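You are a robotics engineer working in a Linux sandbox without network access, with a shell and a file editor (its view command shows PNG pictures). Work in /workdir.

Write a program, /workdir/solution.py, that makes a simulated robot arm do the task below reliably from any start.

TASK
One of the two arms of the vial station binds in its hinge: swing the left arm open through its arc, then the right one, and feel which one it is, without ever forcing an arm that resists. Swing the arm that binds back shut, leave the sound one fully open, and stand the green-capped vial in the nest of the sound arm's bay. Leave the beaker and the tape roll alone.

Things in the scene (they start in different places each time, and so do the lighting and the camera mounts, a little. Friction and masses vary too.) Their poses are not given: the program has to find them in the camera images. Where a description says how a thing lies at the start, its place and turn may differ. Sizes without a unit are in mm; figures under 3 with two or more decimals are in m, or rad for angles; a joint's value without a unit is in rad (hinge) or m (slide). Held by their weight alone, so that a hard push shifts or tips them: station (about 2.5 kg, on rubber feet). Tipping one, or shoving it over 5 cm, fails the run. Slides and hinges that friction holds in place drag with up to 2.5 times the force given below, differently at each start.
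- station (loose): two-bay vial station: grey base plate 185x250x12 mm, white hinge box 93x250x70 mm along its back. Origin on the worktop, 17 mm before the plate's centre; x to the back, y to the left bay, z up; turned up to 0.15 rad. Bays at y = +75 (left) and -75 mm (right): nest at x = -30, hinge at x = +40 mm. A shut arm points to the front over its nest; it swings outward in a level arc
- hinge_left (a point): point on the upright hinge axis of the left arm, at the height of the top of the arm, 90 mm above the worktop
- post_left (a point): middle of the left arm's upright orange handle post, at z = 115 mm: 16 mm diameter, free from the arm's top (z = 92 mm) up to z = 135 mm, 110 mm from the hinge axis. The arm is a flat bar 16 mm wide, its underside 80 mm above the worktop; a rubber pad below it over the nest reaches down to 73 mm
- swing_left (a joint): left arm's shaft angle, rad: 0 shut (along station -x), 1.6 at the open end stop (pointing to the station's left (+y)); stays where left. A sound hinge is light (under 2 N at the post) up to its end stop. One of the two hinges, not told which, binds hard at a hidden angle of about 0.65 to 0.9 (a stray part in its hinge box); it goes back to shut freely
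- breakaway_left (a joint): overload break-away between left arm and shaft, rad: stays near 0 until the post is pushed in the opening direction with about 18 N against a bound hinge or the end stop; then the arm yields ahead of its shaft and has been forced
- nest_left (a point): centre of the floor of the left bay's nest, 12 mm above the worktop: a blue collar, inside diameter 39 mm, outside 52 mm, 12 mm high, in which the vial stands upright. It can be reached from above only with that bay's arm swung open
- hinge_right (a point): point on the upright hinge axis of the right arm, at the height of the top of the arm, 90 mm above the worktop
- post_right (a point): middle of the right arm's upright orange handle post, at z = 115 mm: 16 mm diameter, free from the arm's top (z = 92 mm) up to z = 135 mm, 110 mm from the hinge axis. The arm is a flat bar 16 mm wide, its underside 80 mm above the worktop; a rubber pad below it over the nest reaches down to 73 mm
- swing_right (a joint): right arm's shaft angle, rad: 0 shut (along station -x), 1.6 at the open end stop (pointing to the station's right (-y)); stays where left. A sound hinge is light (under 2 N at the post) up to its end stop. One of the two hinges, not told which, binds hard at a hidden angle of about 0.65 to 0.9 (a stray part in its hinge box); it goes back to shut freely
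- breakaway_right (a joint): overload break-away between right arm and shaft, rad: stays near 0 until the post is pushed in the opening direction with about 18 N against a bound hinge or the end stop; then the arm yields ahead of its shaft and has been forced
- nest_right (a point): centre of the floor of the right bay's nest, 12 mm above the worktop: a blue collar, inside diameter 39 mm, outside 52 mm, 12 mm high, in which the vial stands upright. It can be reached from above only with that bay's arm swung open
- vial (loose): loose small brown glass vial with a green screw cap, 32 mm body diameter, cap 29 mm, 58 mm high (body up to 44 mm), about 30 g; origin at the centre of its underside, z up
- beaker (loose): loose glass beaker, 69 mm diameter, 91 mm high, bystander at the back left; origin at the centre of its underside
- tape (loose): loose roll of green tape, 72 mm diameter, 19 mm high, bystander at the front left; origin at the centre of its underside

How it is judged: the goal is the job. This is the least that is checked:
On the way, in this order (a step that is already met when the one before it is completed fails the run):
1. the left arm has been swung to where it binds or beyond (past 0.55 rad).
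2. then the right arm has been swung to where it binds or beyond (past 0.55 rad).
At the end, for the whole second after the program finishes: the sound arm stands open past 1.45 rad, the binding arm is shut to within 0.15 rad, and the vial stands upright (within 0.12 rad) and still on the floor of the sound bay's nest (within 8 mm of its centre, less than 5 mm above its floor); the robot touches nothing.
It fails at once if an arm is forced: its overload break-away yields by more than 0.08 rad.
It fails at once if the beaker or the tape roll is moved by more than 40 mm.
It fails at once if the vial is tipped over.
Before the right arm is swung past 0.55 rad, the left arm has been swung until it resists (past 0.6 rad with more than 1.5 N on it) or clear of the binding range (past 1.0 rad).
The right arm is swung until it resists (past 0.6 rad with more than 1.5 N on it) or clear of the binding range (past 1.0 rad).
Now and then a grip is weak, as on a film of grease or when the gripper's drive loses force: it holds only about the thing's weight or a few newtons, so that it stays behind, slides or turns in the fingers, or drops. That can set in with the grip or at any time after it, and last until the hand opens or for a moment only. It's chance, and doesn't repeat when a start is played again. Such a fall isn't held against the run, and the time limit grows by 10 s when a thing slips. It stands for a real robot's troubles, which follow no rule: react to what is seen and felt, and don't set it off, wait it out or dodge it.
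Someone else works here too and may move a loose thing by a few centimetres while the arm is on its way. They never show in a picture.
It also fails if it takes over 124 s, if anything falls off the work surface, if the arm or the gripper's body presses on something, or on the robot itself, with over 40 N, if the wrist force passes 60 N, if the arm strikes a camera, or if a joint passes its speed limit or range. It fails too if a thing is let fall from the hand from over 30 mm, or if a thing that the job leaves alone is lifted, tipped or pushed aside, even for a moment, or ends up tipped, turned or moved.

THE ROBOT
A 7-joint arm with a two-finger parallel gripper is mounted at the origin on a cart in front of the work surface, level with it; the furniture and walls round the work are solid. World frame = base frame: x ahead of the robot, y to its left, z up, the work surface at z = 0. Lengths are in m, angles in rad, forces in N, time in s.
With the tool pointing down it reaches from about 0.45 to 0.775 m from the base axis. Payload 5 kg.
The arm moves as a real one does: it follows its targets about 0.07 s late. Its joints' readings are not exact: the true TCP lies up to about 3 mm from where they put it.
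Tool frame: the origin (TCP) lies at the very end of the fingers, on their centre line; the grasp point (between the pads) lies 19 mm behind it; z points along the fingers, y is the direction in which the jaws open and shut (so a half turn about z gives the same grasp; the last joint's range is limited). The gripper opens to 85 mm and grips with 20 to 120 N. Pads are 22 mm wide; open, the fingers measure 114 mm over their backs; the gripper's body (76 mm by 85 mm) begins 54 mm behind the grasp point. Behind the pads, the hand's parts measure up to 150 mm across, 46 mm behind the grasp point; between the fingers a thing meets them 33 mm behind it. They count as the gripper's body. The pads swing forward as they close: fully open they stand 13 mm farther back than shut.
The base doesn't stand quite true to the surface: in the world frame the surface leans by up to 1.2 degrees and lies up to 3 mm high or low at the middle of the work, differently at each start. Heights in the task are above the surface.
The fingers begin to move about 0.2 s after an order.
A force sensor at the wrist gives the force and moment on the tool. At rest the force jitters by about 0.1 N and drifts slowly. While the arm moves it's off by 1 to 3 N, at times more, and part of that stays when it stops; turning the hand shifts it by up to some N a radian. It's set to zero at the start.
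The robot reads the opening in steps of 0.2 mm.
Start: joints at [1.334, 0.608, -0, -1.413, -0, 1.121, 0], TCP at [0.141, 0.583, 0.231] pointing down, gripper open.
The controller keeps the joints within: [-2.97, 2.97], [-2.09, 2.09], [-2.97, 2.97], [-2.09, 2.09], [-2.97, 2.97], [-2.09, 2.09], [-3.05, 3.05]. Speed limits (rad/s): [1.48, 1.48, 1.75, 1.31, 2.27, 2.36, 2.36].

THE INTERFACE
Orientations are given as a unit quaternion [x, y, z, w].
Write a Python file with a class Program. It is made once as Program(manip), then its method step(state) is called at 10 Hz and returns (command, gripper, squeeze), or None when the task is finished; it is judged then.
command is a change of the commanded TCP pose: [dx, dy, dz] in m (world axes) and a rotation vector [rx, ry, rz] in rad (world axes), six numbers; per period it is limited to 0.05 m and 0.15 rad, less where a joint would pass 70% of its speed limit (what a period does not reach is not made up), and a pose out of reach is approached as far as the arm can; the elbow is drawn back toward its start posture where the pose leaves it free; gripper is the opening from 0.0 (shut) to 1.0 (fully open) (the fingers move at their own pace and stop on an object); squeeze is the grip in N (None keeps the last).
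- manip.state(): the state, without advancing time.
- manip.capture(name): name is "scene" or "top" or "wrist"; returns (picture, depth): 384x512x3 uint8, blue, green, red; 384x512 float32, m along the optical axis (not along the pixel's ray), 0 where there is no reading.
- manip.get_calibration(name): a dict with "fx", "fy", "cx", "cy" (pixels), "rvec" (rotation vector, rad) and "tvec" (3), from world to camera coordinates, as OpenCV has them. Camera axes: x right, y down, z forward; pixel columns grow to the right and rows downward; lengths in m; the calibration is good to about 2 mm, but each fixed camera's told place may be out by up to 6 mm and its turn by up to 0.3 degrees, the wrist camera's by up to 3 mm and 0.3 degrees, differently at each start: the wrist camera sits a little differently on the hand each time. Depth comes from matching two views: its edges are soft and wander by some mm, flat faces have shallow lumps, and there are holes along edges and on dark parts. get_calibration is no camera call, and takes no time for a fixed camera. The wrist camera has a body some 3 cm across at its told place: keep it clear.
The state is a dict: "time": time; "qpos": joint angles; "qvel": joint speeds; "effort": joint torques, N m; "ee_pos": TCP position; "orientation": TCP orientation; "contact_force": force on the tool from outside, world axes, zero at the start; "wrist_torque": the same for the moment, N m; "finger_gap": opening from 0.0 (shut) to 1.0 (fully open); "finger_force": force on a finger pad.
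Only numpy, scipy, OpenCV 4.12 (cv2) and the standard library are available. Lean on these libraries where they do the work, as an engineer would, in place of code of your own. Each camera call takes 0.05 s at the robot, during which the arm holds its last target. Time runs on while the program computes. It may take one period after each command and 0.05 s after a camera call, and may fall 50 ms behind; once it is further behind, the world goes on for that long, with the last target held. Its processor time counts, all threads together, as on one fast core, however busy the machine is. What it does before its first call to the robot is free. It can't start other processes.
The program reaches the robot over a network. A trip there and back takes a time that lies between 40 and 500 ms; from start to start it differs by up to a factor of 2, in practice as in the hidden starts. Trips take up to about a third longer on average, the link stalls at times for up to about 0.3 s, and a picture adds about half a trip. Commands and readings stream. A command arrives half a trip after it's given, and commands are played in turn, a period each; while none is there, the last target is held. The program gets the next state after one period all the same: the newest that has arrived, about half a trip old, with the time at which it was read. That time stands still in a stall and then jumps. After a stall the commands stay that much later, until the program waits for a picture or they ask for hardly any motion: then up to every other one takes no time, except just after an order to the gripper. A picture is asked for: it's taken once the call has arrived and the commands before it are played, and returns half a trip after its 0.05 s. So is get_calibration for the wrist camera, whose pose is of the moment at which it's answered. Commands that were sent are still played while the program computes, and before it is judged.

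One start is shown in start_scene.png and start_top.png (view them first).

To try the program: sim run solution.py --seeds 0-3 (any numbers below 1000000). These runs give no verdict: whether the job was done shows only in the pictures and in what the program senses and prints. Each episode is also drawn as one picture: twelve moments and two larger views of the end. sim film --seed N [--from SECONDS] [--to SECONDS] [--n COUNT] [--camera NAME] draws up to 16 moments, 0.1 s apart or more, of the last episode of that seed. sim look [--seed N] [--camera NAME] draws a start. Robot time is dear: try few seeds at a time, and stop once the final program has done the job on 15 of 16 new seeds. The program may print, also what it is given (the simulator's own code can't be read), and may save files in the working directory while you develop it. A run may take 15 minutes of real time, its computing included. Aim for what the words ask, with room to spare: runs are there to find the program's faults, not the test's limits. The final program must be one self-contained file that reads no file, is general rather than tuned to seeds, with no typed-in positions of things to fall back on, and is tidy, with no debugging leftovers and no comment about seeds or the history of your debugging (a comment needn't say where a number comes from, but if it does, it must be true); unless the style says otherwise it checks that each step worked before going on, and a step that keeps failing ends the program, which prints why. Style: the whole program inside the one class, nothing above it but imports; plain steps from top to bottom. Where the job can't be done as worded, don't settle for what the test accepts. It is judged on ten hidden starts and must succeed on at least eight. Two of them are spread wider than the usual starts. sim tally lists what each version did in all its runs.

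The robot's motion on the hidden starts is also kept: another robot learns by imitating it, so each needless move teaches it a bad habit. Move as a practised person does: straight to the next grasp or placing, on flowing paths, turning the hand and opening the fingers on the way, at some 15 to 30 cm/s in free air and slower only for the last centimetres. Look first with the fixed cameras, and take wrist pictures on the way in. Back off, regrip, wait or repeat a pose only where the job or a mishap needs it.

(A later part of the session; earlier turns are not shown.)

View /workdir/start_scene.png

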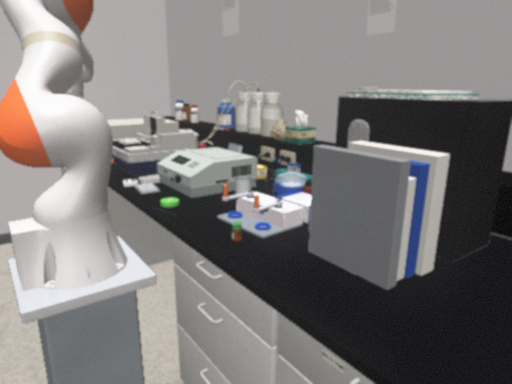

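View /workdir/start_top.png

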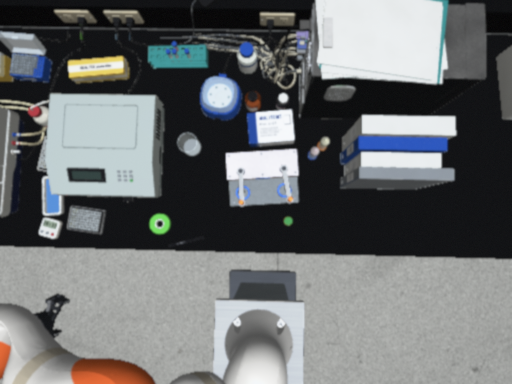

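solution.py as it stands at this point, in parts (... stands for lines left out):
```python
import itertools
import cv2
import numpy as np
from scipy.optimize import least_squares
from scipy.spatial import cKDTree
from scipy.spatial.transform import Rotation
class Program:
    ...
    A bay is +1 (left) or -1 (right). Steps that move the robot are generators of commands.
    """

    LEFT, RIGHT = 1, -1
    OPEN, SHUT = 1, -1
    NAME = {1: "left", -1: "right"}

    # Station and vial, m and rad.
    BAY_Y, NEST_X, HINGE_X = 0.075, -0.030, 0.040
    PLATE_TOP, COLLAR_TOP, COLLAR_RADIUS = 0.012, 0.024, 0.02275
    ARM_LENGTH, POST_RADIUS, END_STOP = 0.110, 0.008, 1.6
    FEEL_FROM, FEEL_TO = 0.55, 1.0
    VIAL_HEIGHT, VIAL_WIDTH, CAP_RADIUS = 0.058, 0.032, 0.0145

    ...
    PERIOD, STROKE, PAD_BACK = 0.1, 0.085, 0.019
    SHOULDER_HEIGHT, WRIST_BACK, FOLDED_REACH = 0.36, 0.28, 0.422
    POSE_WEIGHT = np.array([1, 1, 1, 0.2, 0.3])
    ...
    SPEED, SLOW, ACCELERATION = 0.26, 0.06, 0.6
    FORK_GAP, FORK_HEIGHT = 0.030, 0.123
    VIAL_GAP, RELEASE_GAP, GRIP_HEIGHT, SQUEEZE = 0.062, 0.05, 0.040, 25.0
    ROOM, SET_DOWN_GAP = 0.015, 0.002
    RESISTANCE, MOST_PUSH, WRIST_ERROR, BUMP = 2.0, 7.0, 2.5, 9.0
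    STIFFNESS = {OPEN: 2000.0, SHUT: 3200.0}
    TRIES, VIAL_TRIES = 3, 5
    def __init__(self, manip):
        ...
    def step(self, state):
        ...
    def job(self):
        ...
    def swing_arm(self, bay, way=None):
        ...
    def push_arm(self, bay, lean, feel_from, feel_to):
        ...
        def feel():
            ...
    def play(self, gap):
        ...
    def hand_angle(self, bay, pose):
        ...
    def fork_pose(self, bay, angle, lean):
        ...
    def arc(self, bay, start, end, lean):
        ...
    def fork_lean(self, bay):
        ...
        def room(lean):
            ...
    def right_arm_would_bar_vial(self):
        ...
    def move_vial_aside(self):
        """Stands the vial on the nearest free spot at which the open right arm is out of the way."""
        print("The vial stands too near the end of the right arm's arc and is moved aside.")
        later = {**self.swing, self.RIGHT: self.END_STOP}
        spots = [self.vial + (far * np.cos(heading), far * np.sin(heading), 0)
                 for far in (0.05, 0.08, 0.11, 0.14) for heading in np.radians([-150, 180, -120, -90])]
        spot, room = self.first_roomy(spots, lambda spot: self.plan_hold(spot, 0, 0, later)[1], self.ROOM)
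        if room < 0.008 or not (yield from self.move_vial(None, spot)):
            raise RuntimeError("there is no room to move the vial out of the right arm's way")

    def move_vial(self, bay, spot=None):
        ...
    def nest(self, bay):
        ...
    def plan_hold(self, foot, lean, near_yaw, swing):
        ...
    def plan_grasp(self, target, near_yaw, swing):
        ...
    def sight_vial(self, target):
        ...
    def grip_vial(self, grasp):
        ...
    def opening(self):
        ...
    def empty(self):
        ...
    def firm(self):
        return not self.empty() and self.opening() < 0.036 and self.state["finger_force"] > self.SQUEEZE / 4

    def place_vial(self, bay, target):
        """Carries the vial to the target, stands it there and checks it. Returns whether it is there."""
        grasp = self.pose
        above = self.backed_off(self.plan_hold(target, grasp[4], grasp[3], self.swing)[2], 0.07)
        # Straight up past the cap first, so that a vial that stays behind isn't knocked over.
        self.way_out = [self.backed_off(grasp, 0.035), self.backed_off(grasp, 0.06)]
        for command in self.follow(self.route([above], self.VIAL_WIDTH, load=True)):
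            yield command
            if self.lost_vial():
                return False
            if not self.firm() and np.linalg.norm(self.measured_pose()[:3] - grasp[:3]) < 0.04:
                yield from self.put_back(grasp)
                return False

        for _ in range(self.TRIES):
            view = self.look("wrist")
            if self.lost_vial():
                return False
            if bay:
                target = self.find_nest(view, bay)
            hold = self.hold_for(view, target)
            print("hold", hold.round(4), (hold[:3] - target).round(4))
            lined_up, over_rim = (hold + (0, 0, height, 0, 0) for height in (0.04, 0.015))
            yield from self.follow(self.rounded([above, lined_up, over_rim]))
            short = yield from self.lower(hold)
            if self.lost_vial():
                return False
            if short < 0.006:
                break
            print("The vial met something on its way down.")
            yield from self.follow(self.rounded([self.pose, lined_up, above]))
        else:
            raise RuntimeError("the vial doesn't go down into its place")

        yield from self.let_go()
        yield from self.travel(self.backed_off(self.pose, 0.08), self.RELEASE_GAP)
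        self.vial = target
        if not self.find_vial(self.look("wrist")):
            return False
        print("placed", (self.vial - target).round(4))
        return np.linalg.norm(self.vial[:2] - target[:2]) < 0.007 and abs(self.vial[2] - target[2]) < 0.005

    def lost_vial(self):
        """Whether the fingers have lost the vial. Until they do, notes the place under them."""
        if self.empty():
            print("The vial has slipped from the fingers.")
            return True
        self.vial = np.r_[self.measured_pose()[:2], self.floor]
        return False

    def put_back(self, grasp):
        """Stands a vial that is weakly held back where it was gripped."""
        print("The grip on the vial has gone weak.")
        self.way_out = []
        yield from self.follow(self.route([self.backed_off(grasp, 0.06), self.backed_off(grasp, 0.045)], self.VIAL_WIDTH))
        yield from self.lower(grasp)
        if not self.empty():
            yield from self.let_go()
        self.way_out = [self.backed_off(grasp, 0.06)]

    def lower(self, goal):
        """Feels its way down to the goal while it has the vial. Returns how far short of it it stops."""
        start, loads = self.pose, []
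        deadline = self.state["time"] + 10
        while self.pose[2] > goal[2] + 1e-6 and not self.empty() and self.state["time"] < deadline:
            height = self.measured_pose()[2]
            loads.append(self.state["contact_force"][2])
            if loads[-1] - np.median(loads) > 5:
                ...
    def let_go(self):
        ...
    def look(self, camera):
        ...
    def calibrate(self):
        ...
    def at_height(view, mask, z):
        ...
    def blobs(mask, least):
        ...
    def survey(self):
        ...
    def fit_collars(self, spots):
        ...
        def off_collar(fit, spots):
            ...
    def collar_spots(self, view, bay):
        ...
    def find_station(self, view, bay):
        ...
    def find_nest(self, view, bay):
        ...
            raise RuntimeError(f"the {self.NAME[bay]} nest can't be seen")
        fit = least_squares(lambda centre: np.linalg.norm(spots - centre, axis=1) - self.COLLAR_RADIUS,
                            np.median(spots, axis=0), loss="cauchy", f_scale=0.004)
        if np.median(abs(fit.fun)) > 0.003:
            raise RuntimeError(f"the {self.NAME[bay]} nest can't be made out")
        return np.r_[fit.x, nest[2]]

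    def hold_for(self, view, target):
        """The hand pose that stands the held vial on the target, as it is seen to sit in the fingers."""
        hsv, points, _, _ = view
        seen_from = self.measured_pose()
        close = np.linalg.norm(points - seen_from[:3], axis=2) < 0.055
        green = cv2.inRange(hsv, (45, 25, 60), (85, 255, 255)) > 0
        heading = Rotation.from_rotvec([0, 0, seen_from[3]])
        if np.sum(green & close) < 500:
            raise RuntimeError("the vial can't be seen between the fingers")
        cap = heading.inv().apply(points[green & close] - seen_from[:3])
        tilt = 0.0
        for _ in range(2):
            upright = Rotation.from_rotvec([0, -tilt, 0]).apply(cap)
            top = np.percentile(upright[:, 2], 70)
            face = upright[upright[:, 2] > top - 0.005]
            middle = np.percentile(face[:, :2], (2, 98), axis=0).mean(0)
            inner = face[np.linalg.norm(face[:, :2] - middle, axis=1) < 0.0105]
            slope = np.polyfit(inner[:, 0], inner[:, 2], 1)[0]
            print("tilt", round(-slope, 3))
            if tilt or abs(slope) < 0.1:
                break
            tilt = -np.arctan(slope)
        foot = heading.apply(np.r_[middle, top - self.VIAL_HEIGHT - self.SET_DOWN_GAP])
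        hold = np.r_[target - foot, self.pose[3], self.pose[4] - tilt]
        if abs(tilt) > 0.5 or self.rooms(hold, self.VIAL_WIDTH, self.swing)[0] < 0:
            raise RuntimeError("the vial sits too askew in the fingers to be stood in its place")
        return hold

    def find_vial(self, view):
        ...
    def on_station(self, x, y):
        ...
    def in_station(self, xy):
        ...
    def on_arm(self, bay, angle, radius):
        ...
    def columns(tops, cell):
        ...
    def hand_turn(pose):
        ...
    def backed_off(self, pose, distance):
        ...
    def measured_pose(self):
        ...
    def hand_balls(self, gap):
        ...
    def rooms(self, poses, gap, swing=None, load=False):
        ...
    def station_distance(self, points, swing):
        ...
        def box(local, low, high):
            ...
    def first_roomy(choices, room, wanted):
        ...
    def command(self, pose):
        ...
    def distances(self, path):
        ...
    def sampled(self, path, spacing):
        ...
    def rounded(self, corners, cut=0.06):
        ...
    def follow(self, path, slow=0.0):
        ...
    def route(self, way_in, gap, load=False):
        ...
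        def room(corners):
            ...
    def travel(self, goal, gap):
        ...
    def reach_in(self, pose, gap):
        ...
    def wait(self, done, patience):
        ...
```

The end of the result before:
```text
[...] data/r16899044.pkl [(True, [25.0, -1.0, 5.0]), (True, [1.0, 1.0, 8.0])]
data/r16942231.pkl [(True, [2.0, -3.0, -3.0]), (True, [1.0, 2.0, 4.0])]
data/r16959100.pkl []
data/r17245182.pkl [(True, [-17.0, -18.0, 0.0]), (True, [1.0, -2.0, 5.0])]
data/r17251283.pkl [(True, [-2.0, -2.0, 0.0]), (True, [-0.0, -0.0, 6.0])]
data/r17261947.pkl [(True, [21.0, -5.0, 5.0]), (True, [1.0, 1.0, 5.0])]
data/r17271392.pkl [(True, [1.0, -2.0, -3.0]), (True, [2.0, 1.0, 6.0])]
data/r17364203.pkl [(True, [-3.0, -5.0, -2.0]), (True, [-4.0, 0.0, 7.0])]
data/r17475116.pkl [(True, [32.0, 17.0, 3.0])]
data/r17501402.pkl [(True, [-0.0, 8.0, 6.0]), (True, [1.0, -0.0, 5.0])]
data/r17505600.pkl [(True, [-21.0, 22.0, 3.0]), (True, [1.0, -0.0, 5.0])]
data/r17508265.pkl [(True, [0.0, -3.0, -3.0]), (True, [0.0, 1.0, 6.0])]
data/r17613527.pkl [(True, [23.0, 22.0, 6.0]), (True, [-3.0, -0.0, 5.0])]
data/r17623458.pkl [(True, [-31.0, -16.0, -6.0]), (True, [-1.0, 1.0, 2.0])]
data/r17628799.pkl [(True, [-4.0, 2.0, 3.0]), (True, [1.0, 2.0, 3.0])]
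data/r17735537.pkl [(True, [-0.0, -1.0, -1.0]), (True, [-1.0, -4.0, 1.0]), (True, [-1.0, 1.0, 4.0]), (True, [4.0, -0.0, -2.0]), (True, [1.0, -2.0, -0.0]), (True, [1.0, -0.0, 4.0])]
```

```bash
cd /workdir; cat solution.py dbg.txt > t.py; cat t.py - > t2.py <<'E'

_B2 = Program
class Program(_B2):
    faked=0; barred=False; leaned=False
    def firm(s):
        f=super().firm()
        if f and s.faked<1 and s.pose[2]>0.085 and s.gap==0:
            s.faked+=1; return False
        return f
    def sight_vial(s,target):
        g=yield from super().sight_vial(target)
        if not s.barred and s.swing[-1]>1:
            s.barred=True; return None
        if g is not None and s.faked and not s.leaned:
            s.leaned=True; g=s.plan_hold(s.vial,0.3,g[3],s.swing)[2]; print('lean',g)
        return g
E
F='slow step\|drawn'; sim run t.py --seeds 18 | grep -v "$F"; sim run t2.py --seeds 21 | grep -v "$F"
```

```text
seed 18: ran (61.74 s, 0.23 s of it while the program computed)
  peaks (forces smoothed over 0.04 s; joint_speed as a share of its limit): {'wrist_N': 9.1, 'joint_speed': 0.49}; upsets: ['vial was moved 35 mm at 16.1 s']
  printed:
    The left arm binds at 0.74 rad.
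    The right arm is sound.
    grasp [ 0.547 -0.17   0.043  0.78  -0.45 ] 0.0030641919792330167
    The open right arm bars the way to the vial.
    The vial stands too near the end of the right arm's arc and is moved aside.
    grasp [ 0.548 -0.17   0.042 -0.102  0.   ] 0.025407696670894663
    tilt -0.021
    hold [ 0.4811 -0.2064  0.0444 -0.1018  0.    ] [0.0016 0.0011 0.0414]
    placed [0.0008 0.0009 0.0003]
    grasp [ 0.481 -0.206  0.041  0.584  0.   ] 0.017169266435527096
    tilt -0.027
    hold [ 0.501  -0.02    0.0572  0.1836  0.    ] [-0.      0.0008  0.0415]
    placed [ 0.0005 -0.0006  0.0007]
    Done: the left arm binds and is shut, the vial is in the right nest.
    end 59.7 /workdir/data/r18143784.pkl station [0.539 0.051] -0.142 {1: np.float64(-0.003991021048631513), -1: np.float64(1.6199323789982616)} vial [ 0.502 -0.021  0.016]
1 run
seed 21: stopped at 70.41 s: the program stopped with an error, or used up its computing time (70.41 s, 0.11 s of it while the program computed)
  peaks (forces smoothed over 0.04 s; joint_speed as a share of its limit): {'wrist_N': 10.8, 'joint_speed': 0.5}
  printed:
    Traceback (most recent call last):
      File "/workdir/t2.py", line 766, in step
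        _pk.dump(dict(log=s._log,pics=s._pics),open(name,'wb'))
        ~~~~~~~~^^^^^^^^^^^^^^^^^^^^^^^^^^^^^^^^^^^^^^^^^^^^^^^
    OSError: [Errno 27] File too large
    The left arm binds at 0.75 rad.
    The right arm is sound.
    grasp [ 0.401 -0.176  0.046  0.89   0.   ] 0.014331867879489129
    The open right arm bars the way to the vial.
    The vial stands too near the end of the right arm's arc and is moved aside.
    grasp [ 0.402 -0.18   0.045 -0.     0.   ] 0.05812787857713457
    The grip on the vial has gone weak.
    grasp [ 0.402 -0.18   0.049 -0.     0.   ] 0.05812787857713457
    lean [ 4.02278087e-01 -1.80129150e-01  4.85294455e-02 -2.06065081e-04
      3.00000000e-01]
    tilt 0.016
    hold [ 3.776e-01 -2.150e-01  5.120e-02 -2.000e-04  3.000e-01] [-0.0002  0.0008  0.0449]
    placed [0.0019 0.0011 0.0018]
    grasp [ 0.376 -0.213  0.047  0.888  0.   ] 0.014437421160971981
    tilt -0.004
    hold [0.4726 0.0461 0.058  0.4876 0.    ] [-0.0009  0.0003  0.0419]
    placed [-0.      0.0006  0.0014]
    Done: the left arm binds and is shut, the vial is in the right nest.
    end 69.8 /workdir/data/r18354223.pkl station [0.497 0.122] 0.071 {1: np.float64(0.012069387899068765), -1: np.float64(1.6160723356935582)} vial [0.473 0.046 0.017]
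1 run
```

```bash
cd /workdir; rm data/r18354223.pkl; cat > ed.py <<'E'
import re
s=open('solution.py').read()
def rep(a,b):
    global s
    assert s.count(a)==1,(s.count(a),a); s=s.replace(a,b)
def between(a,b,new):
    global s
    i=s.index(a);j=s.index(b,i);s=s[:i]+new+s[j:]
s=re.sub(r' *print\("(grasp|hold|placed|tilt)".*\n','',s)
rep("""            if bay:
                target = self.find_nest(view, bay)
""","""            target = self.find_nest(view, bay) if bay else self.find_worktop(view, target)
""")
rep('''    def hold_for(''','''    def find_worktop(self, view, spot):
        """The point of the worktop at a spot, from a wrist picture."""
        points = view[1][::2, ::2].reshape(-1, 3)
        heights = points[(np.linalg.norm(points[:, :2] - spot[:2], axis=1) < 0.04) & (points[:, 2] < 0.03), 2]
        if len(heights) < 50:
            raise RuntimeError("the worktop under the vial can't be seen")
        return np.r_[spot[:2], np.median(heights)]

    def hold_for(''')
rep("(0.05, 0.08, 0.11, 0.14)","(0.05, 0.08, 0.11)")
rep("self.SQUEEZE / 4","self.SQUEEZE / 2")
between('    # Station and vial','    def step(','''    # The station and the vial, in m and rad.
    BAY_Y, NEST_X, HINGE_X = 0.075, -0.030, 0.040
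    PLATE_TOP, COLLAR_TOP, COLLAR_RADIUS = 0.012, 0.024, 0.02275
    ARM_LENGTH, POST_RADIUS, END_STOP = 0.110, 0.008, 1.6
    VIAL_HEIGHT, VIAL_WIDTH, CAP_RADIUS = 0.058, 0.032, 0.0145

    # The robot, in m and s. The wrist can't come nearer to the shoulder than about FOLDED_REACH.
    PERIOD, STROKE, PAD_BACK = 0.1, 0.085, 0.019
    SHOULDER_HEIGHT, WRIST_BACK, FOLDED_REACH = 0.36, 0.28, 0.422

    # Moving.
    SPEED, SLOW, ACCELERATION = 0.26, 0.06, 0.6  # m/s, m/s, m/s^2
    POSE_WEIGHT = np.array([1, 1, 1, 0.2, 0.3])  # m of path per m or rad of the pose
    ROOM = 0.015                                 # m of clearance wanted round the hand
    BUMP = 9.0                                   # N that mean an unplanned contact
    TRIES, VIAL_TRIES = 3, 5

    # Feeling the arms.
    FORK_GAP, FORK_HEIGHT = 0.030, 0.123         # m, the parted fingers astride a post
    FEEL_FROM, FEEL_TO = 0.55, 1.0               # rad, the binding range with a margin
    RESISTANCE, MOST_PUSH = 2.0, 7.0             # N above the hinge's drag
    WRIST_ERROR = 4.0                            # N by which the wrist sensor may be off in motion
    STIFFNESS = {OPEN: 2000.0, SHUT: 3200.0}     # N/m, of a finger pushing a blocked arm

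    # Handling the vial.
    VIAL_GAP, RELEASE_GAP = 0.062, 0.050         # m between the fingers
    GRIP_HEIGHT, SET_DOWN_GAP = 0.040, 0.002     # m
    SQUEEZE = 20.0                               # N

    def __init__(self, manip):
        self.manip = manip
        self.state = manip.state()
        self.pose = self.measured_pose()  # as commanded
        self.gap = self.STROKE            # as commanded
        self.way_out = []                 # poses by which the next route leaves the present contact
        self.delays = []                  # times that pictures took, a measure of the link's delay
        self.steps = self.job()

''')
open('solution.py','w').write(s)
E
python3 ed.py; awk 'length>120{print FILENAME": "FNR}' solution.py; cat solution.py
```

```text
solution.py: 336
import itertools

import cv2
import numpy as np
from scipy.optimize import least_squares
from scipy.spatial import cKDTree
from scipy.spatial.transform import Rotation


class Program:
    """Feels which arm of the vial station binds and stands the vial in the other bay.

    A hand pose is [x, y, z, yaw, lean]: the grasp point between the pads, the heading of the
    hand's camera side, and the hand's lean towards that side about the jaw axis.
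    A bay is +1 (left) or -1 (right). Steps that move the robot are generators of commands.
    """

    LEFT, RIGHT = 1, -1
    OPEN, SHUT = 1, -1
    NAME = {1: "left", -1: "right"}

    # The station and the vial, in m and rad.
    BAY_Y, NEST_X, HINGE_X = 0.075, -0.030, 0.040
    PLATE_TOP, COLLAR_TOP, COLLAR_RADIUS = 0.012, 0.024, 0.02275
    ARM_LENGTH, POST_RADIUS, END_STOP = 0.110, 0.008, 1.6
    VIAL_HEIGHT, VIAL_WIDTH, CAP_RADIUS = 0.058, 0.032, 0.0145

    # The robot, in m and s. The wrist can't come nearer to the shoulder than about FOLDED_REACH.
    PERIOD, STROKE, PAD_BACK = 0.1, 0.085, 0.019
    SHOULDER_HEIGHT, WRIST_BACK, FOLDED_REACH = 0.36, 0.28, 0.422

    # Moving.
    SPEED, SLOW, ACCELERATION = 0.26, 0.06, 0.6  # m/s, m/s, m/s^2
    POSE_WEIGHT = np.array([1, 1, 1, 0.2, 0.3])  # m of path per m or rad of the pose
    ROOM = 0.015                                 # m of clearance wanted round the hand
    BUMP = 9.0                                   # N that mean an unplanned contact
    TRIES, VIAL_TRIES = 3, 5

    # Feeling the arms.
    FORK_GAP, FORK_HEIGHT = 0.030, 0.123         # m, the parted fingers astride a post
    FEEL_FROM, FEEL_TO = 0.55, 1.0               # rad, the binding range with a margin
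    RESISTANCE, MOST_PUSH = 2.0, 7.0             # N above the hinge's drag
    WRIST_ERROR = 4.0                            # N by which the wrist sensor may be off in motion
    STIFFNESS = {OPEN: 2000.0, SHUT: 3200.0}     # N/m, of a finger pushing a blocked arm

    # Handling the vial.
    VIAL_GAP, RELEASE_GAP = 0.062, 0.050         # m between the fingers
    GRIP_HEIGHT, SET_DOWN_GAP = 0.040, 0.002     # m
    SQUEEZE = 20.0                               # N

    def __init__(self, manip):
        self.manip = manip
        self.state = manip.state()
        self.pose = self.measured_pose()  # as commanded
        self.gap = self.STROKE            # as commanded
        self.way_out = []                 # poses by which the next route leaves the present contact
        self.delays = []                  # times that pictures took, a measure of the link's delay
        self.steps = self.job()

    def step(self, state):
        self.state = state
        try:
            return next(self.steps, None)
        except RuntimeError as error:
            print("Stopped:", error)
            return None

    def job(self):
        self.survey()

        left_binds = yield from self.swing_arm(self.LEFT)
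        if left_binds and self.right_arm_would_bar_vial():
            yield from self.move_vial_aside()
        right_binds = yield from self.swing_arm(self.RIGHT)
        if left_binds == right_binds:
            raise RuntimeError("both arms bind" if left_binds else "neither arm binds")

        sound = self.RIGHT if left_binds else self.LEFT
        placed = yield from self.move_vial(sound)
        if not placed and sound == self.RIGHT:
            print("The open right arm bars the way to the vial.")
            yield from self.swing_arm(self.RIGHT, self.SHUT)
            yield from self.move_vial_aside()
            yield from self.swing_arm(self.RIGHT, self.OPEN)
            placed = yield from self.move_vial(sound)
        if not placed:
            raise RuntimeError("there is no room for the hand at the vial")
        print(f"Done: the {self.NAME[-sound]} arm binds and is shut, the vial is in the {self.NAME[sound]} nest.")

    # ------------------------------------------------------------------ the arms

    def swing_arm(self, bay, way=None):
        """Swings an arm to its OPEN or SHUT stop. Returns whether it ends shut.

        With no `way` given it feels through the binding range, and goes on if the arm is sound
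        and back if it binds. The post is pushed from between parted fingers, so that the pad
        feels only the hinge's resistance and a small error in the arc strains nothing.
        """
        lean = self.fork_lean(bay)
        for _ in range(self.TRIES):
            # The camera sees both nests only from above the first part of the arc.
            above = self.backed_off(self.fork_pose(bay, min(self.swing[bay], 0.3), lean), 0.085)
            yield from self.travel(above, self.FORK_GAP)
            self.find_station(self.look("wrist"), bay)
            if not (yield from self.reach_in(self.fork_pose(bay, self.swing[bay], lean), self.FORK_GAP)):
                continue

            if way is None:
                binds = yield from self.push_arm(bay, lean, self.FEEL_FROM, self.FEEL_TO)
                if binds is not None:
                    way = self.SHUT if binds else self.OPEN
                    print(f"The {self.NAME[bay]} arm", f"binds at {self.swing[bay]:.2f} rad." if binds else "is sound.")
            stopped = False
            if way is not None:
                stop = self.END_STOP if way == self.OPEN else 0.0
                stopped = yield from self.push_arm(bay, lean, stop - way * 0.07, stop + way * 0.12)
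            free = self.fork_pose(bay, self.swing[bay], lean)
            self.way_out = [free, self.backed_off(free, 0.055)]
            if stopped:
                return way == self.SHUT
            print(f"The {self.NAME[bay]} arm wasn't felt to reach its stop.")
            if way == self.OPEN:
                way = None
        raise RuntimeError(f"the {self.NAME[bay]} arm couldn't be swung to a stop")

    def push_arm(self, bay, lean, feel_from, feel_to):
        """Swings the arm briskly to one angle, then feels on to the other.

        Returns whether it resisted, or None if the post isn't felt between the fingers.
        The readings come late, so the hand is never sent further past its last known place than
        would raise the load by MOST_PUSH against a dead stop.
        """
        way = self.OPEN if feel_to > feel_from else self.SHUT
        start = self.hand_angle(bay, self.pose)
        angle = free_to = way * max(way * feel_from + self.play(self.FORK_GAP), way * start)
        pads, wrists = [], []

        def feel():
            """The hand's angle, and how far the load on the post has risen above its usual drag."""
            hand = self.hand_angle(bay, self.measured_pose())
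            self.swing[bay] = hand - way * self.play(self.opening())
            if way * (hand - start) < 0.2 and way * (hand - free_to) < -0.04:
                return hand, 0.0
            # The finger force is the mean over both pads, of which only one is loaded.
            pads.append(2 * self.state["finger_force"])
            wrists.append(way * bay * self.hand_turn(self.pose).apply([0, 1, 0]) @ self.state["contact_force"])
            return hand, max(0.0, pads[-1] - np.median(pads), wrists[-1] - np.median(wrists) - self.WRIST_ERROR)

        for command in self.follow(self.arc(bay, start, free_to, lean)):
            yield command
            if feel()[1] > self.BUMP:
                raise RuntimeError(f"the {self.NAME[bay]} arm resists where it should swing freely")

        pace = min(0.012, self.MOST_PUSH / self.STIFFNESS[way] / np.median(self.delays))
        deadline = self.state["time"] + 25
        while self.state["time"] < deadline:
            hand, rise = feel()
            if rise > self.RESISTANCE and way * (self.swing[bay] - feel_from) > -0.04:
                return True
            if way * (self.swing[bay] - feel_to) > 0:
                return False
            if len(pads) > 30 and max(pads) < 0.1:
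                return None
            known = max(way * (hand - angle), way * (free_to - angle))
            allowed = known + (self.MOST_PUSH - rise) / self.STIFFNESS[way] / self.ARM_LENGTH
            angle += way * np.clip(allowed, 0, pace * self.PERIOD / self.ARM_LENGTH)
            yield self.command(self.fork_pose(bay, angle, lean))
        raise RuntimeError(f"the hand doesn't get along the arc of the {self.NAME[bay]} arm")

    def play(self, gap):
        """The angle by which the post trails the middle of the fingers."""
        return (gap / 2 - self.POST_RADIUS) / self.ARM_LENGTH

    def hand_angle(self, bay, pose):
        x, y = self.in_station(pose[:2]) - (self.HINGE_X, bay * self.BAY_Y)
        return np.arctan2(bay * y, -x)

    def fork_pose(self, bay, angle, lean):
        """The hand astride the place of the post of an arm swung to `angle`, jaws along the arc."""
        xy = self.on_station(*self.on_arm(bay, angle, self.ARM_LENGTH))
        return np.r_[xy, self.floor + self.FORK_HEIGHT, self.yaw - bay * angle, lean]

    def arc(self, bay, start, end, lean):
        return np.array([self.fork_pose(bay, angle, lean) for angle in np.linspace(start, end, 40)])

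    def fork_lean(self, bay):
        """The least lean towards the hinge that keeps the whole swing in reach and off the clutter."""
        def room(lean):
            return self.rooms(self.arc(bay, -0.1, self.END_STOP + 0.1, lean)[::3], self.FORK_GAP).min()
        return self.first_roomy((0, 0.08, 0.16, 0.24, 0.32), room, 0.012)[0]

    # ------------------------------------------------------------------ the vial

    def right_arm_would_bar_vial(self):
        return self.plan_grasp(self.nest(self.RIGHT), 0.8, {**self.swing, self.RIGHT: self.END_STOP})[1] < 0.008

    def move_vial_aside(self):
        """Stands the vial on the nearest free spot at which the open right arm is out of the way."""
        print("The vial stands too near the end of the right arm's arc and is moved aside.")
        later = {**self.swing, self.RIGHT: self.END_STOP}
        spots = [self.vial + (far * np.cos(heading), far * np.sin(heading), 0)
                 for far in (0.05, 0.08, 0.11) for heading in np.radians([-150, 180, -120, -90])]
        spot, room = self.first_roomy(spots, lambda spot: self.plan_hold(spot, 0, 0, later)[1], self.ROOM)
        if room < 0.008 or not (yield from self.move_vial(None, spot)):
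            raise RuntimeError("there is no room to move the vial out of the right arm's way")

    def move_vial(self, bay, spot=None):
        """Stands the vial in a bay's nest or, with no bay, on a spot of the worktop.

        Returns False if the hand has no room at the vial.
        """
        for _ in range(self.VIAL_TRIES):
            target = self.nest(bay) if bay else spot
            grasp = yield from self.sight_vial(target)
            if grasp is None:
                return False
            if (yield from self.grip_vial(grasp)) and (yield from self.place_vial(bay, target)):
                return True
        raise RuntimeError("the vial couldn't be brought to its place")

    def nest(self, bay):
        return np.r_[self.on_station(self.NEST_X, bay * self.BAY_Y), self.floor + self.PLATE_TOP]

    def plan_hold(self, foot, lean, near_yaw, swing):
        """The best hand pose of a given lean on a vial that stands at `foot`, as (cost, room, pose).

        The cost weighs a want of room against the turn away from `near_yaw`.
        """
        yaws = near_yaw + 0.2 * np.arange(-14, 15)
        poses = np.array([[*foot + (0, 0, self.GRIP_HEIGHT), yaw, lean]
                          for yaw in yaws if abs(yaw - np.arctan2(foot[1], foot[0])) < 2.2])
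        rooms = np.minimum(*(self.rooms(self.backed_off(poses, back), self.VIAL_GAP, swing) for back in (0, 0.085)))
        costs = (np.maximum(self.ROOM - rooms, 0) / 0.005) ** 2 + abs(poses[:, 3] - near_yaw)
        best = costs.argmin()
        return costs[best], rooms[best], poses[best]

    def plan_grasp(self, target, near_yaw, swing):
        """The grasp of the vial that does best both there and at its target, and its room."""
        best = np.inf, None, None
        for lean in (0, 0.15, -0.15, 0.3, -0.3, -0.45):
            if 5 * abs(lean) < best[0]:
                cost, room, grasp = self.plan_hold(self.vial, lean, near_yaw, swing)
                end_cost, end_room, _ = self.plan_hold(target, lean, grasp[3], swing)
                if cost + end_cost + 5 * abs(lean) < best[0]:
                    best = cost + end_cost + 5 * abs(lean), grasp, min(room, end_room)
        return best[1:]

    def sight_vial(self, target):
        """Looks at the vial on the way in. Returns the grasp for it, or None if there is no room."""
        grasp, _ = self.plan_grasp(target, self.pose[3] / 2, self.swing)
        for height in (0.085, 0.17):
            above = self.backed_off(grasp, height)
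            if self.rooms(above, self.VIAL_GAP, self.swing)[0] < 0.003:
                continue
            yield from self.travel(above, self.VIAL_GAP)
            if self.find_vial(self.look("wrist")):
                grasp, room = self.plan_grasp(target, grasp[3], self.swing)
                return grasp if room > 0.004 else None
        post = self.fork_pose(self.RIGHT, self.swing[self.RIGHT], 0)
        if self.swing[self.RIGHT] > self.FEEL_TO and np.linalg.norm(post[:2] - self.vial[:2]) < 0.09:
            return None
        raise RuntimeError("the vial can't be seen standing")

    def grip_vial(self, grasp):
        """Returns whether the vial is firmly held."""
        if not (yield from self.reach_in(grasp, self.VIAL_GAP)):
            return False
        self.gap = 0.0
        yield from self.wait(lambda: self.firm() or self.empty(), 1.2 + np.median(self.delays))
        if self.firm():
            return True
        print("The grip on the vial is weak or has missed.")
        yield from self.let_go()
        return False

    def opening(self):
        return self.state["finger_gap"] * self.STROKE

    def empty(self):
        return self.opening() < 0.025

    def firm(self):
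        return not self.empty() and self.opening() < 0.036 and self.state["finger_force"] > self.SQUEEZE / 2

    def place_vial(self, bay, target):
        """Carries the vial to the target, stands it there and checks it. Returns whether it is there."""
        grasp = self.pose
        above = self.backed_off(self.plan_hold(target, grasp[4], grasp[3], self.swing)[2], 0.07)
        # Straight up past the cap first, so that a vial that stays behind isn't knocked over.
        self.way_out = [self.backed_off(grasp, 0.035), self.backed_off(grasp, 0.06)]
        for command in self.follow(self.route([above], self.VIAL_WIDTH, load=True)):
            yield command
            if self.lost_vial():
                return False
            if not self.firm() and np.linalg.norm(self.measured_pose()[:3] - grasp[:3]) < 0.04:
                yield from self.put_back(grasp)
                return False

        for _ in range(self.TRIES):
            view = self.look("wrist")
< truncated lines 302-478 >
...0] - self.NEST_X) < 0.035) & (abs(local[:, 1] - bay * 0.05) < 0.05)
                     & (some[:, 2] < 0.04), 2]
        if len(plate) < 50:
            raise RuntimeError("the wrist camera doesn't show the station's plate")
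        self.floor = np.median(plate) - self.PLATE_TOP
        blue = cv2.inRange(hsv, (96, 110, 30), (120, 255, 255)) > 0
        return self.at_height(view, blue & ~(points[..., 2] > self.floor + 0.036),
                              self.floor + (self.PLATE_TOP + self.COLLAR_TOP) / 2)

    def find_station(self, view, bay):
        """Renews the station's pose and the angle of a bay's arm from a wrist picture."""
        self.fit_collars(self.collar_spots(view, bay))
        error = np.r_[np.clip(self.origin - self.origin_from_top, -0.012, 0.012), 0]
        self.vial, self.top_error = self.vial + error - self.top_error, error
        hsv, points, _, _ = view
        orange = cv2.inRange(hsv, (0, 130, 40), (28, 255, 255)) > 0
        for blob in self.blobs(orange, 150):
            if np.mean(points[blob, 2] > self.floor + 0.1) < 0.3:
                continue
            post = self.in_station(self.at_height(view, blob, self.floor + 0.114).mean(0))
            reach = post - (self.HINGE_X, bay * self.BAY_Y)
            if abs(np.linalg.norm(reach) - self.ARM_LENGTH) < 0.01 and bay * reach[1] > -0.02:
                self.swing[bay] = np.arctan2(bay * reach[1], -reach[0])
                return
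        raise RuntimeError(f"the post of the {self.NAME[bay]} arm can't be seen")

    def find_nest(self, view, bay):
        """The middle of a nest's floor, from a wrist picture."""
        spots = self.collar_spots(view, bay)
        nest = self.nest(bay)
        spots = spots[np.linalg.norm(spots - nest[:2], axis=1) < 0.065]
        if len(spots) < 300:
            raise RuntimeError(f"the {self.NAME[bay]} nest can't be seen")
        fit = least_squares(lambda centre: np.linalg.norm(spots - centre, axis=1) - self.COLLAR_RADIUS,
                            np.median(spots, axis=0), loss="cauchy", f_scale=0.004)
        if np.median(abs(fit.fun)) > 0.003:
            raise RuntimeError(f"the {self.NAME[bay]} nest can't be made out")
        return np.r_[fit.x, nest[2]]

    def find_worktop(self, view, spot):
        """The point of the worktop at a spot, from a wrist picture."""
        points = view[1][::2, ::2].reshape(-1, 3)
        heights = points[(np.linalg.norm(points[:, :2] - spot[:2], axis=1) < 0.04) & (points[:, 2] < 0.03), 2]
        if len(heights) < 50:
            raise RuntimeError("the worktop under the vial can't be seen")
        return np.r_[spot[:2], np.median(heights)]

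    def hold_for(self, view, target):
        """The hand pose that stands the held vial on the target, as it is seen to sit in the fingers."""
        hsv, points, _, _ = view
        seen_from = self.measured_pose()
        close = np.linalg.norm(points - seen_from[:3], axis=2) < 0.055
        green = cv2.inRange(hsv, (45, 25, 60), (85, 255, 255)) > 0
        heading = Rotation.from_rotvec([0, 0, seen_from[3]])
        if np.sum(green & close) < 500:
            raise RuntimeError("the vial can't be seen between the fingers")
        cap = heading.inv().apply(points[green & close] - seen_from[:3])
        tilt = 0.0
        for _ in range(2):
            upright = Rotation.from_rotvec([0, -tilt, 0]).apply(cap)
            top = np.percentile(upright[:, 2], 70)
            face = upright[upright[:, 2] > top - 0.005]
            middle = np.percentile(face[:, :2], (2, 98), axis=0).mean(0)
            inner = face[np.linalg.norm(face[:, :2] - middle, axis=1) < 0.0105]
            slope = np.polyfit(inner[:, 0], inner[:, 2], 1)[0]
            if tilt or abs(slope) < 0.1:
                break
            tilt = -np.arctan(slope)
        foot = heading.apply(np.r_[middle, top - self.VIAL_HEIGHT - self.SET_DOWN_GAP])
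        hold = np.r_[target - foot, self.pose[3], self.pose[4] - tilt]
        if abs(tilt) > 0.5 or self.rooms(hold, self.VIAL_WIDTH, self.swing)[0] < 0:
            raise RuntimeError("the vial sits too askew in the fingers to be stood in its place")
        return hold

    def find_vial(self, view):
        """Renews the standing vial's place from its cap in a wrist picture. Returns whether it did."""
        hsv, points, _, _ = view
        near = abs(points[..., 2] - self.vial[2] - self.VIAL_HEIGHT) < 0.017
        near[near] = np.linalg.norm(points[near, :2] - self.vial[:2], axis=1) < 0.15
        green = cv2.inRange(hsv, (40, 20, 60), (90, 255, 255)) > 0
        # Over the black worktop the camera may burn the cap out to white; then its height has to do.
        for mask in (near & green, near):
            caps = []
            for blob in self.blobs(mask, 300):
                top = np.percentile(points[blob, 2], 70)
                spots = self.at_height(view, blob & (points[..., 2] > top - 0.004), top)
                radii = 2 * np.sqrt(np.linalg.eigvalsh(np.cov(spots.T)))
                caps.append((abs(radii - self.CAP_RADIUS).max(), *spots.mean(0), top - self.VIAL_HEIGHT))
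            if caps and min(caps)[0] < 0.0035:
                self.vial = np.array(min(caps)[1:])
                return True
        return False

    # ------------------------------------------------------------------ geometry and room

    def on_station(self, x, y):
        cos, sin = np.cos(self.yaw), np.sin(self.yaw)
        return self.origin + np.stack([cos * x - sin * y, sin * x + cos * y], axis=-1)

    def in_station(self, xy):
        cos, sin = np.cos(self.yaw), np.sin(self.yaw)
        return (xy - self.origin) @ np.array([[cos, -sin], [sin, cos]])

    def on_arm(self, bay, angle, radius):
        return self.HINGE_X - radius * np.cos(angle), bay * (self.BAY_Y + radius * np.sin(angle))

    @staticmethod
    def columns(tops, cell):
        """Points that fill the space below the given top points."""
        _, first = np.unique(np.round(tops / cell).astype(int) @ (1, 1 << 10, 1 << 20), return_index=True)
        tops = tops[first]
        layers = [tops[tops[:, 2] > drop] - (0, 0, drop) for drop in np.arange(0, tops[:, 2].max(), 2 * cell)]
        return np.vstack(layers)

    @staticmethod
    def hand_turn(pose):
        pose = np.asarray(pose)
        return Rotation.from_euler("ZY", pose[..., 3:]) * Rotation.from_rotvec([np.pi, 0, 0])

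    def backed_off(self, pose, distance):
        moved = np.array(pose)
        moved[..., :3] -= self.hand_turn(pose).apply([0, 0, distance])
        return moved

    def measured_pose(self):
        axes = Rotation.from_quat(self.state["orientation"]).as_matrix()
        return np.r_[self.state["ee_pos"] - self.PAD_BACK * axes[:, 2],
                     np.arctan2(axes[0, 1], -axes[1, 1]), np.arcsin(-axes[2, 0])]

    def hand_balls(self, gap):
        """Balls (x, y, z from the grasp point, radius) that cover the hand, its camera and the wrist."""
        balls = [(0, 0, -0.095, 0.043), (0, 0, -0.125, 0.043), (0, 0, -0.175, 0.054), (0, 0, -0.24, 0.07),
                 (0, 0, -self.WRIST_BACK, 0.085), (*self.mount["wrist"][1] + (0, 0, self.PAD_BACK), 0.024)]
        for side in (1, -1):
            balls += [(0, side * (gap / 2 + 0.006), z, 0.012) for z in (0.009, -0.005, -0.02)]
            balls += [(0, side * (gap / 2 + 0.014), z, 0.021) for z in (-0.04, -0.06)]
            balls += [(x, side * 0.02, -0.072, 0.02) for x in (-0.018, 0.018)]
        return np.array(balls)

    def rooms(self, poses, gap, swing=None, load=False):
        """Each pose's clearance from the clutter, the inner end of the reach and, given `swing`, the station."""
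        poses = np.atleast_2d(poses)
        turns = self.hand_turn(poses).as_matrix()
        balls = self.hand_balls(gap)
        centres = poses[:, None, :3] + np.einsum("pij,bj->pbi", turns, balls[:, :3])
        radii = balls[:, 3]
        if load:
            centres = np.hstack([centres, poses[:, None, :3] - (0, 0, self.GRIP_HEIGHT - 0.012)])
            radii = np.r_[radii, 0.02]
        distances = self.clutter.query(centres - self.top_error, distance_upper_bound=0.11)[0]
        if swing is not None:
            distances = np.minimum(distances, self.station_distance(centres, swing))
        wrists = poses[:, :3] - self.WRIST_BACK * turns[:, :, 2] - (0, 0, self.SHOULDER_HEIGHT)
        reach = self.ROOM + 3 * (np.linalg.norm(wrists, axis=1) - self.FOLDED_REACH)
        return np.minimum((distances - radii).min(1), reach)

    def station_distance(self, points, swing):
        """Distance to the plate, the hinge box, and the arms at the given angles with their posts."""
        def box(local, low, high):
            beyond = np.maximum(np.subtract(low, local), local - high)
            return np.linalg.norm(np.maximum(beyond, 0), axis=-1) + np.minimum(beyond.max(-1), 0)

        local = np.dstack([self.in_station(points[..., :2]), points[..., 2] - self.floor])
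        parts = [box(local, (-0.076, -0.125, 0), (0.11, 0.125, self.PLATE_TOP)),
                 box(local, (0.016, -0.125, 0), (0.11, 0.125, 0.07))]
        for bay, angle in swing.items():
            turn = Rotation.from_rotvec([0, 0, np.pi - bay * angle]).as_matrix()
            along = (local - (self.HINGE_X, bay * self.BAY_Y, 0)) @ turn
            parts += [box(along, (-0.014, -0.012, 0.073), (0.121, 0.012, 0.094)),
                      box(along, (0.102, -0.008, 0.09), (0.118, 0.008, 0.135))]
        return np.min(parts, axis=0)

    @staticmethod
    def first_roomy(choices, room, wanted):
        """The first choice with the wanted room, or else the roomiest, and its room."""
        best = None, -np.inf
        for choice in choices:
            found = room(choice)
            if found >= wanted:
                return choice, found
            if found > best[1] + 0.001:
                best = choice, found
        return best

    # ------------------------------------------------------------------ moving

    def command(self, pose):
        before, after = self.hand_turn(self.pose), self.hand_turn(pose)
        tip = [0, 0, self.PAD_BACK]
        shift = pose[:3] + after.apply(tip) - self.pose[:3] - before.apply(tip)
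        self.pose = np.array(pose)
        return np.r_[shift, (after * before.inv()).as_rotvec()], self.gap / self.STROKE, self.SQUEEZE

    def distances(self, path):
        return np.r_[0, np.cumsum(np.linalg.norm(np.diff(path, axis=0) * self.POSE_WEIGHT, axis=1))]

    def sampled(self, path, spacing):
        along = self.distances(path)
        wanted = np.linspace(0, along[-1], int(along[-1] / spacing) + 3)
        return np.column_stack([np.interp(wanted, along, values) for values in np.transpose(path)])

    def rounded(self, corners, cut=0.06):
        """A path through the first and last pose that rounds the corners between them."""
        corners = np.array(corners)
        lengths = np.diff(self.distances(corners))
        corners, lengths = corners[np.r_[True, lengths > 1e-6]], lengths[lengths > 1e-6]
        path, t = [corners[:1]], np.linspace(0, 1, 20)[:, None]
        for i in range(1, len(corners) - 1):
            enter, leave = (corners[i] + (corners[i + way] - corners[i]) * min(0.5, cut / length)
                            for way, length in ((-1, lengths[i - 1]), (1, lengths[i])))
            path.append((1 - t) ** 2 * enter + 2 * t * (1 - t) * corners[i] + t ** 2 * leave)
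        return np.vstack(path + [corners[-1:]])

    def follow(self, path, slow=0.0):
        """Moves along a path from rest to rest, easing off in bends and for the last `slow` metres."""
        path = self.sampled(path, 0.002)
        along = self.distances(path)
        if along[-1] < 1e-4:
            return
        bend = np.linalg.norm(np.diff(path[:, :3], 2, axis=0), axis=1) / (along[-1] / (len(path) - 1)) ** 2
        limit = np.minimum(self.SPEED, np.sqrt(1.5 * self.ACCELERATION / np.maximum(bend, 1e-6)))
        limit = np.r_[0, np.where(along[-1] - along[1:-1] < slow, np.minimum(limit, self.SLOW), limit), 0]
        speed = np.sqrt((limit ** 2 + 2 * self.ACCELERATION * abs(along - along[:, None])).min(1))
        times = np.r_[0, np.cumsum(2 * np.diff(along) / (speed[1:] + speed[:-1]))]
        for time in np.linspace(0, times[-1], int(np.ceil(times[-1] / self.PERIOD)) + 1)[1:]:
            yield self.command(np.array([np.interp(time, times, values) for values in path.T]))

    def route(self, way_in, gap, load=False):
        """The shortest roomy path that leaves by the way out of the last step and ends by `way_in`."""
        way_out, self.way_out = [self.pose] + self.way_out, []
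        out, goal = way_out[-1], way_in[0]
        across = np.r_[goal[1] - out[1], out[0] - goal[0]]
        across /= max(np.linalg.norm(across), 1e-6)
        options = []
        for share, height, bow in itertools.product((0.25, 0.0), (0, 0.12, 0.16, 0.21, 0.24),
                                                    (0, 0.03, -0.03, 0.07, -0.07)):
            vias = np.array([out + part * (goal - out) for part in (share, 0.5, 1 - share)])
            vias[:, 2] = np.maximum(vias[:, 2], height)
            vias[:, :2] += np.outer([3 * share, 1, 3 * share], bow * across)
            options.append(np.vstack([way_out, vias, way_in]))
        options.sort(key=lambda corners: self.distances(corners)[-1])
        first, last = self.distances(way_out)[-1], self.distances(way_in)[-1]

        def room(corners):
            path = self.sampled(self.rounded(corners), 0.015)
            along = self.distances(path)
            between = path[(along > first) & (along < along[-1] - last)]
            return self.rooms([out, *between], gap, self.swing, load).min()

        wanted = min(self.ROOM, self.rooms([out, goal], gap, self.swing, load).min() - 0.002)
        return self.rounded(self.first_roomy(options, room, wanted)[0])

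    def travel(self, goal, gap):
        """Goes along a route with the hand empty, and sets the fingers once they are clear."""
        clear = self.way_out[-1][2] - 0.015 if self.way_out else 0
        for command in self.follow(self.route([goal], gap)):
            yield command
            if self.pose[2] > clear:
                self.gap = gap

    def reach_in(self, pose, gap):
        """Lines up and goes in along the fingers. Returns False, to be backed out, if they meet something."""
        outside = self.backed_off(pose, 0.055)
        rest = self.state["contact_force"]
        for command in self.follow(self.route([outside, pose], gap), slow=0.02):
            yield command
            if np.linalg.norm(self.state["contact_force"] - rest) > self.BUMP:
                print("The hand met something on its way in.")
                self.way_out = [outside]
                return False
        return True

    def wait(self, done, patience):
        deadline = self.state["time"] + patience
        while not done() and self.state["time"] < deadline:
            yield self.command(self.pose)
```

```bash
cd /workdir; cat > ed.py <<'E'
s=open('solution.py').read()
def rep(a,b):
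    global s
    assert s.count(a)==1,(s.count(a),a); s=s.replace(a,b)
def between(a,b,new):
    global s
    i=s.index(a);j=s.index(b,i);s=s[:i]+new+s[j:]
between('    def put_back','    def lower','''    def put_back(self, grasp):
        """Stands a weakly held vial back where it was gripped, unless it has stayed there."""
        print("The grip on the vial has gone weak.")
        above = self.backed_off(grasp, 0.06)
        yield from self.follow(self.route([above], self.VIAL_WIDTH))
        yield from self.wait(lambda: self.empty() or abs(self.measured_pose()[2] - above[2]) < 0.002, 1.5)
        if self.empty():
            return
        yield from self.follow(np.array([above, self.backed_off(grasp, 0.045)]))
        yield from self.lower(grasp)
        yield from self.let_go()

''')
rep('''        for _ in range(self.VIAL_TRIES):
            target = self.nest(bay) if bay else spot
            grasp = yield from self.sight_vial(target)
''','''        for attempt in range(self.VIAL_TRIES):
            target = self.nest(bay) if bay else spot
            # Coming from an arm, the hand turns half of the way back now and the rest with the vial.
            grasp = yield from self.sight_vial(target, self.pose[3] if attempt else self.pose[3] / 2)
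''')
rep("def sight_vial(self, target):","def sight_vial(self, target, near_yaw):")
rep("self.plan_grasp(target, self.pose[3] / 2, self.swing)","self.plan_grasp(target, near_yaw, self.swing)")
rep("self.blobs(orange, 150)","self.blobs(orange & ~(points[..., 2] < self.floor + 0.07), 150)")
open('solution.py','w').write(s)
E
python3 ed.py; awk 'length>120{print FILENAME": "FNR}' solution.py; python3 - <<'E'
import pickle,numpy as np,cv2,glob
for f,t in (('16499589',15.7),('17245182',10.9),('17261947',21.2),('17475116',14.9),('17505600',27.9),('17613527',11.9),('17623458',19.8)):
    d=pickle.load(open(f'data/r{f}.pkl','rb'));L=d['log'];st=min(L,key=lambda l:abs(l[0]['time']-t))[0]
    v=[q for q in d['pics'] if q['pose'][2]<.145][0]['pose'][:3]-(0,0,.125)
    print(f,np.linalg.norm(st['ee_pos']-v).round(3),np.linalg.norm((st['ee_pos']-v)[:2]).round(3))
for f in sorted(glob.glob('pics/look_*.png')):
    h=cv2.cvtColor(cv2.imread(f),cv2.COLOR_BGR2HSV);g=cv2.inRange(h,(45,70,70),(80,255,255))[110:260,100:420]
    n,l,a,c=cv2.connectedComponentsWithStats(g);b=cv2.inRange(h,(98,70,70),(122,255,255))[165:235,170:335]
    print([(int(a[i,4]),int(np.median(h[110:260,100:420][l==i,1]))) for i in range(1,n) if a[i,4]>5],(b>0).sum())
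E
```

```text
16499589 0.297 0.278
17245182 0.285 0.265
17261947 0.27 0.195
17475116 0.216 0.165
17505600 0.264 0.221
17613527 0.297 0.276
17623458 0.274 0.201
[(342, 134), (75, 110)] 113
[(69, 119), (337, 134)] 129
[(347, 134), (71, 104)] 116
[(347, 132), (73, 117)] 151
[(68, 123), (327, 140)] 201
[(72, 115), (337, 138)] 120
[(75, 113), (345, 137)] 155
[(71, 118), (346, 133)] 140
[(332, 140), (72, 115)] 127
[(338, 136), (76, 118)] 146
[(75, 117), (351, 139)] 147
[(353, 138), (79, 120)] 146
[(336, 139), (73, 121)] 154
[(342, 135), (72, 120)] 108
[(73, 121), (336, 140)] 148
[(340, 141), (74, 117)] 138
[(333, 140), (75, 118)] 180
[(74, 119), (343, 133)] 137
[(339, 140), (72, 117)] 147
[(78, 112), (339, 136)] 137
[(77, 115), (354, 137)] 125
[(76, 111), (355, 135)] 154
[(71, 120), (332, 139)] 144
[(77, 113), (349, 136)] 135
[(75, 118), (328, 137)] 114
```

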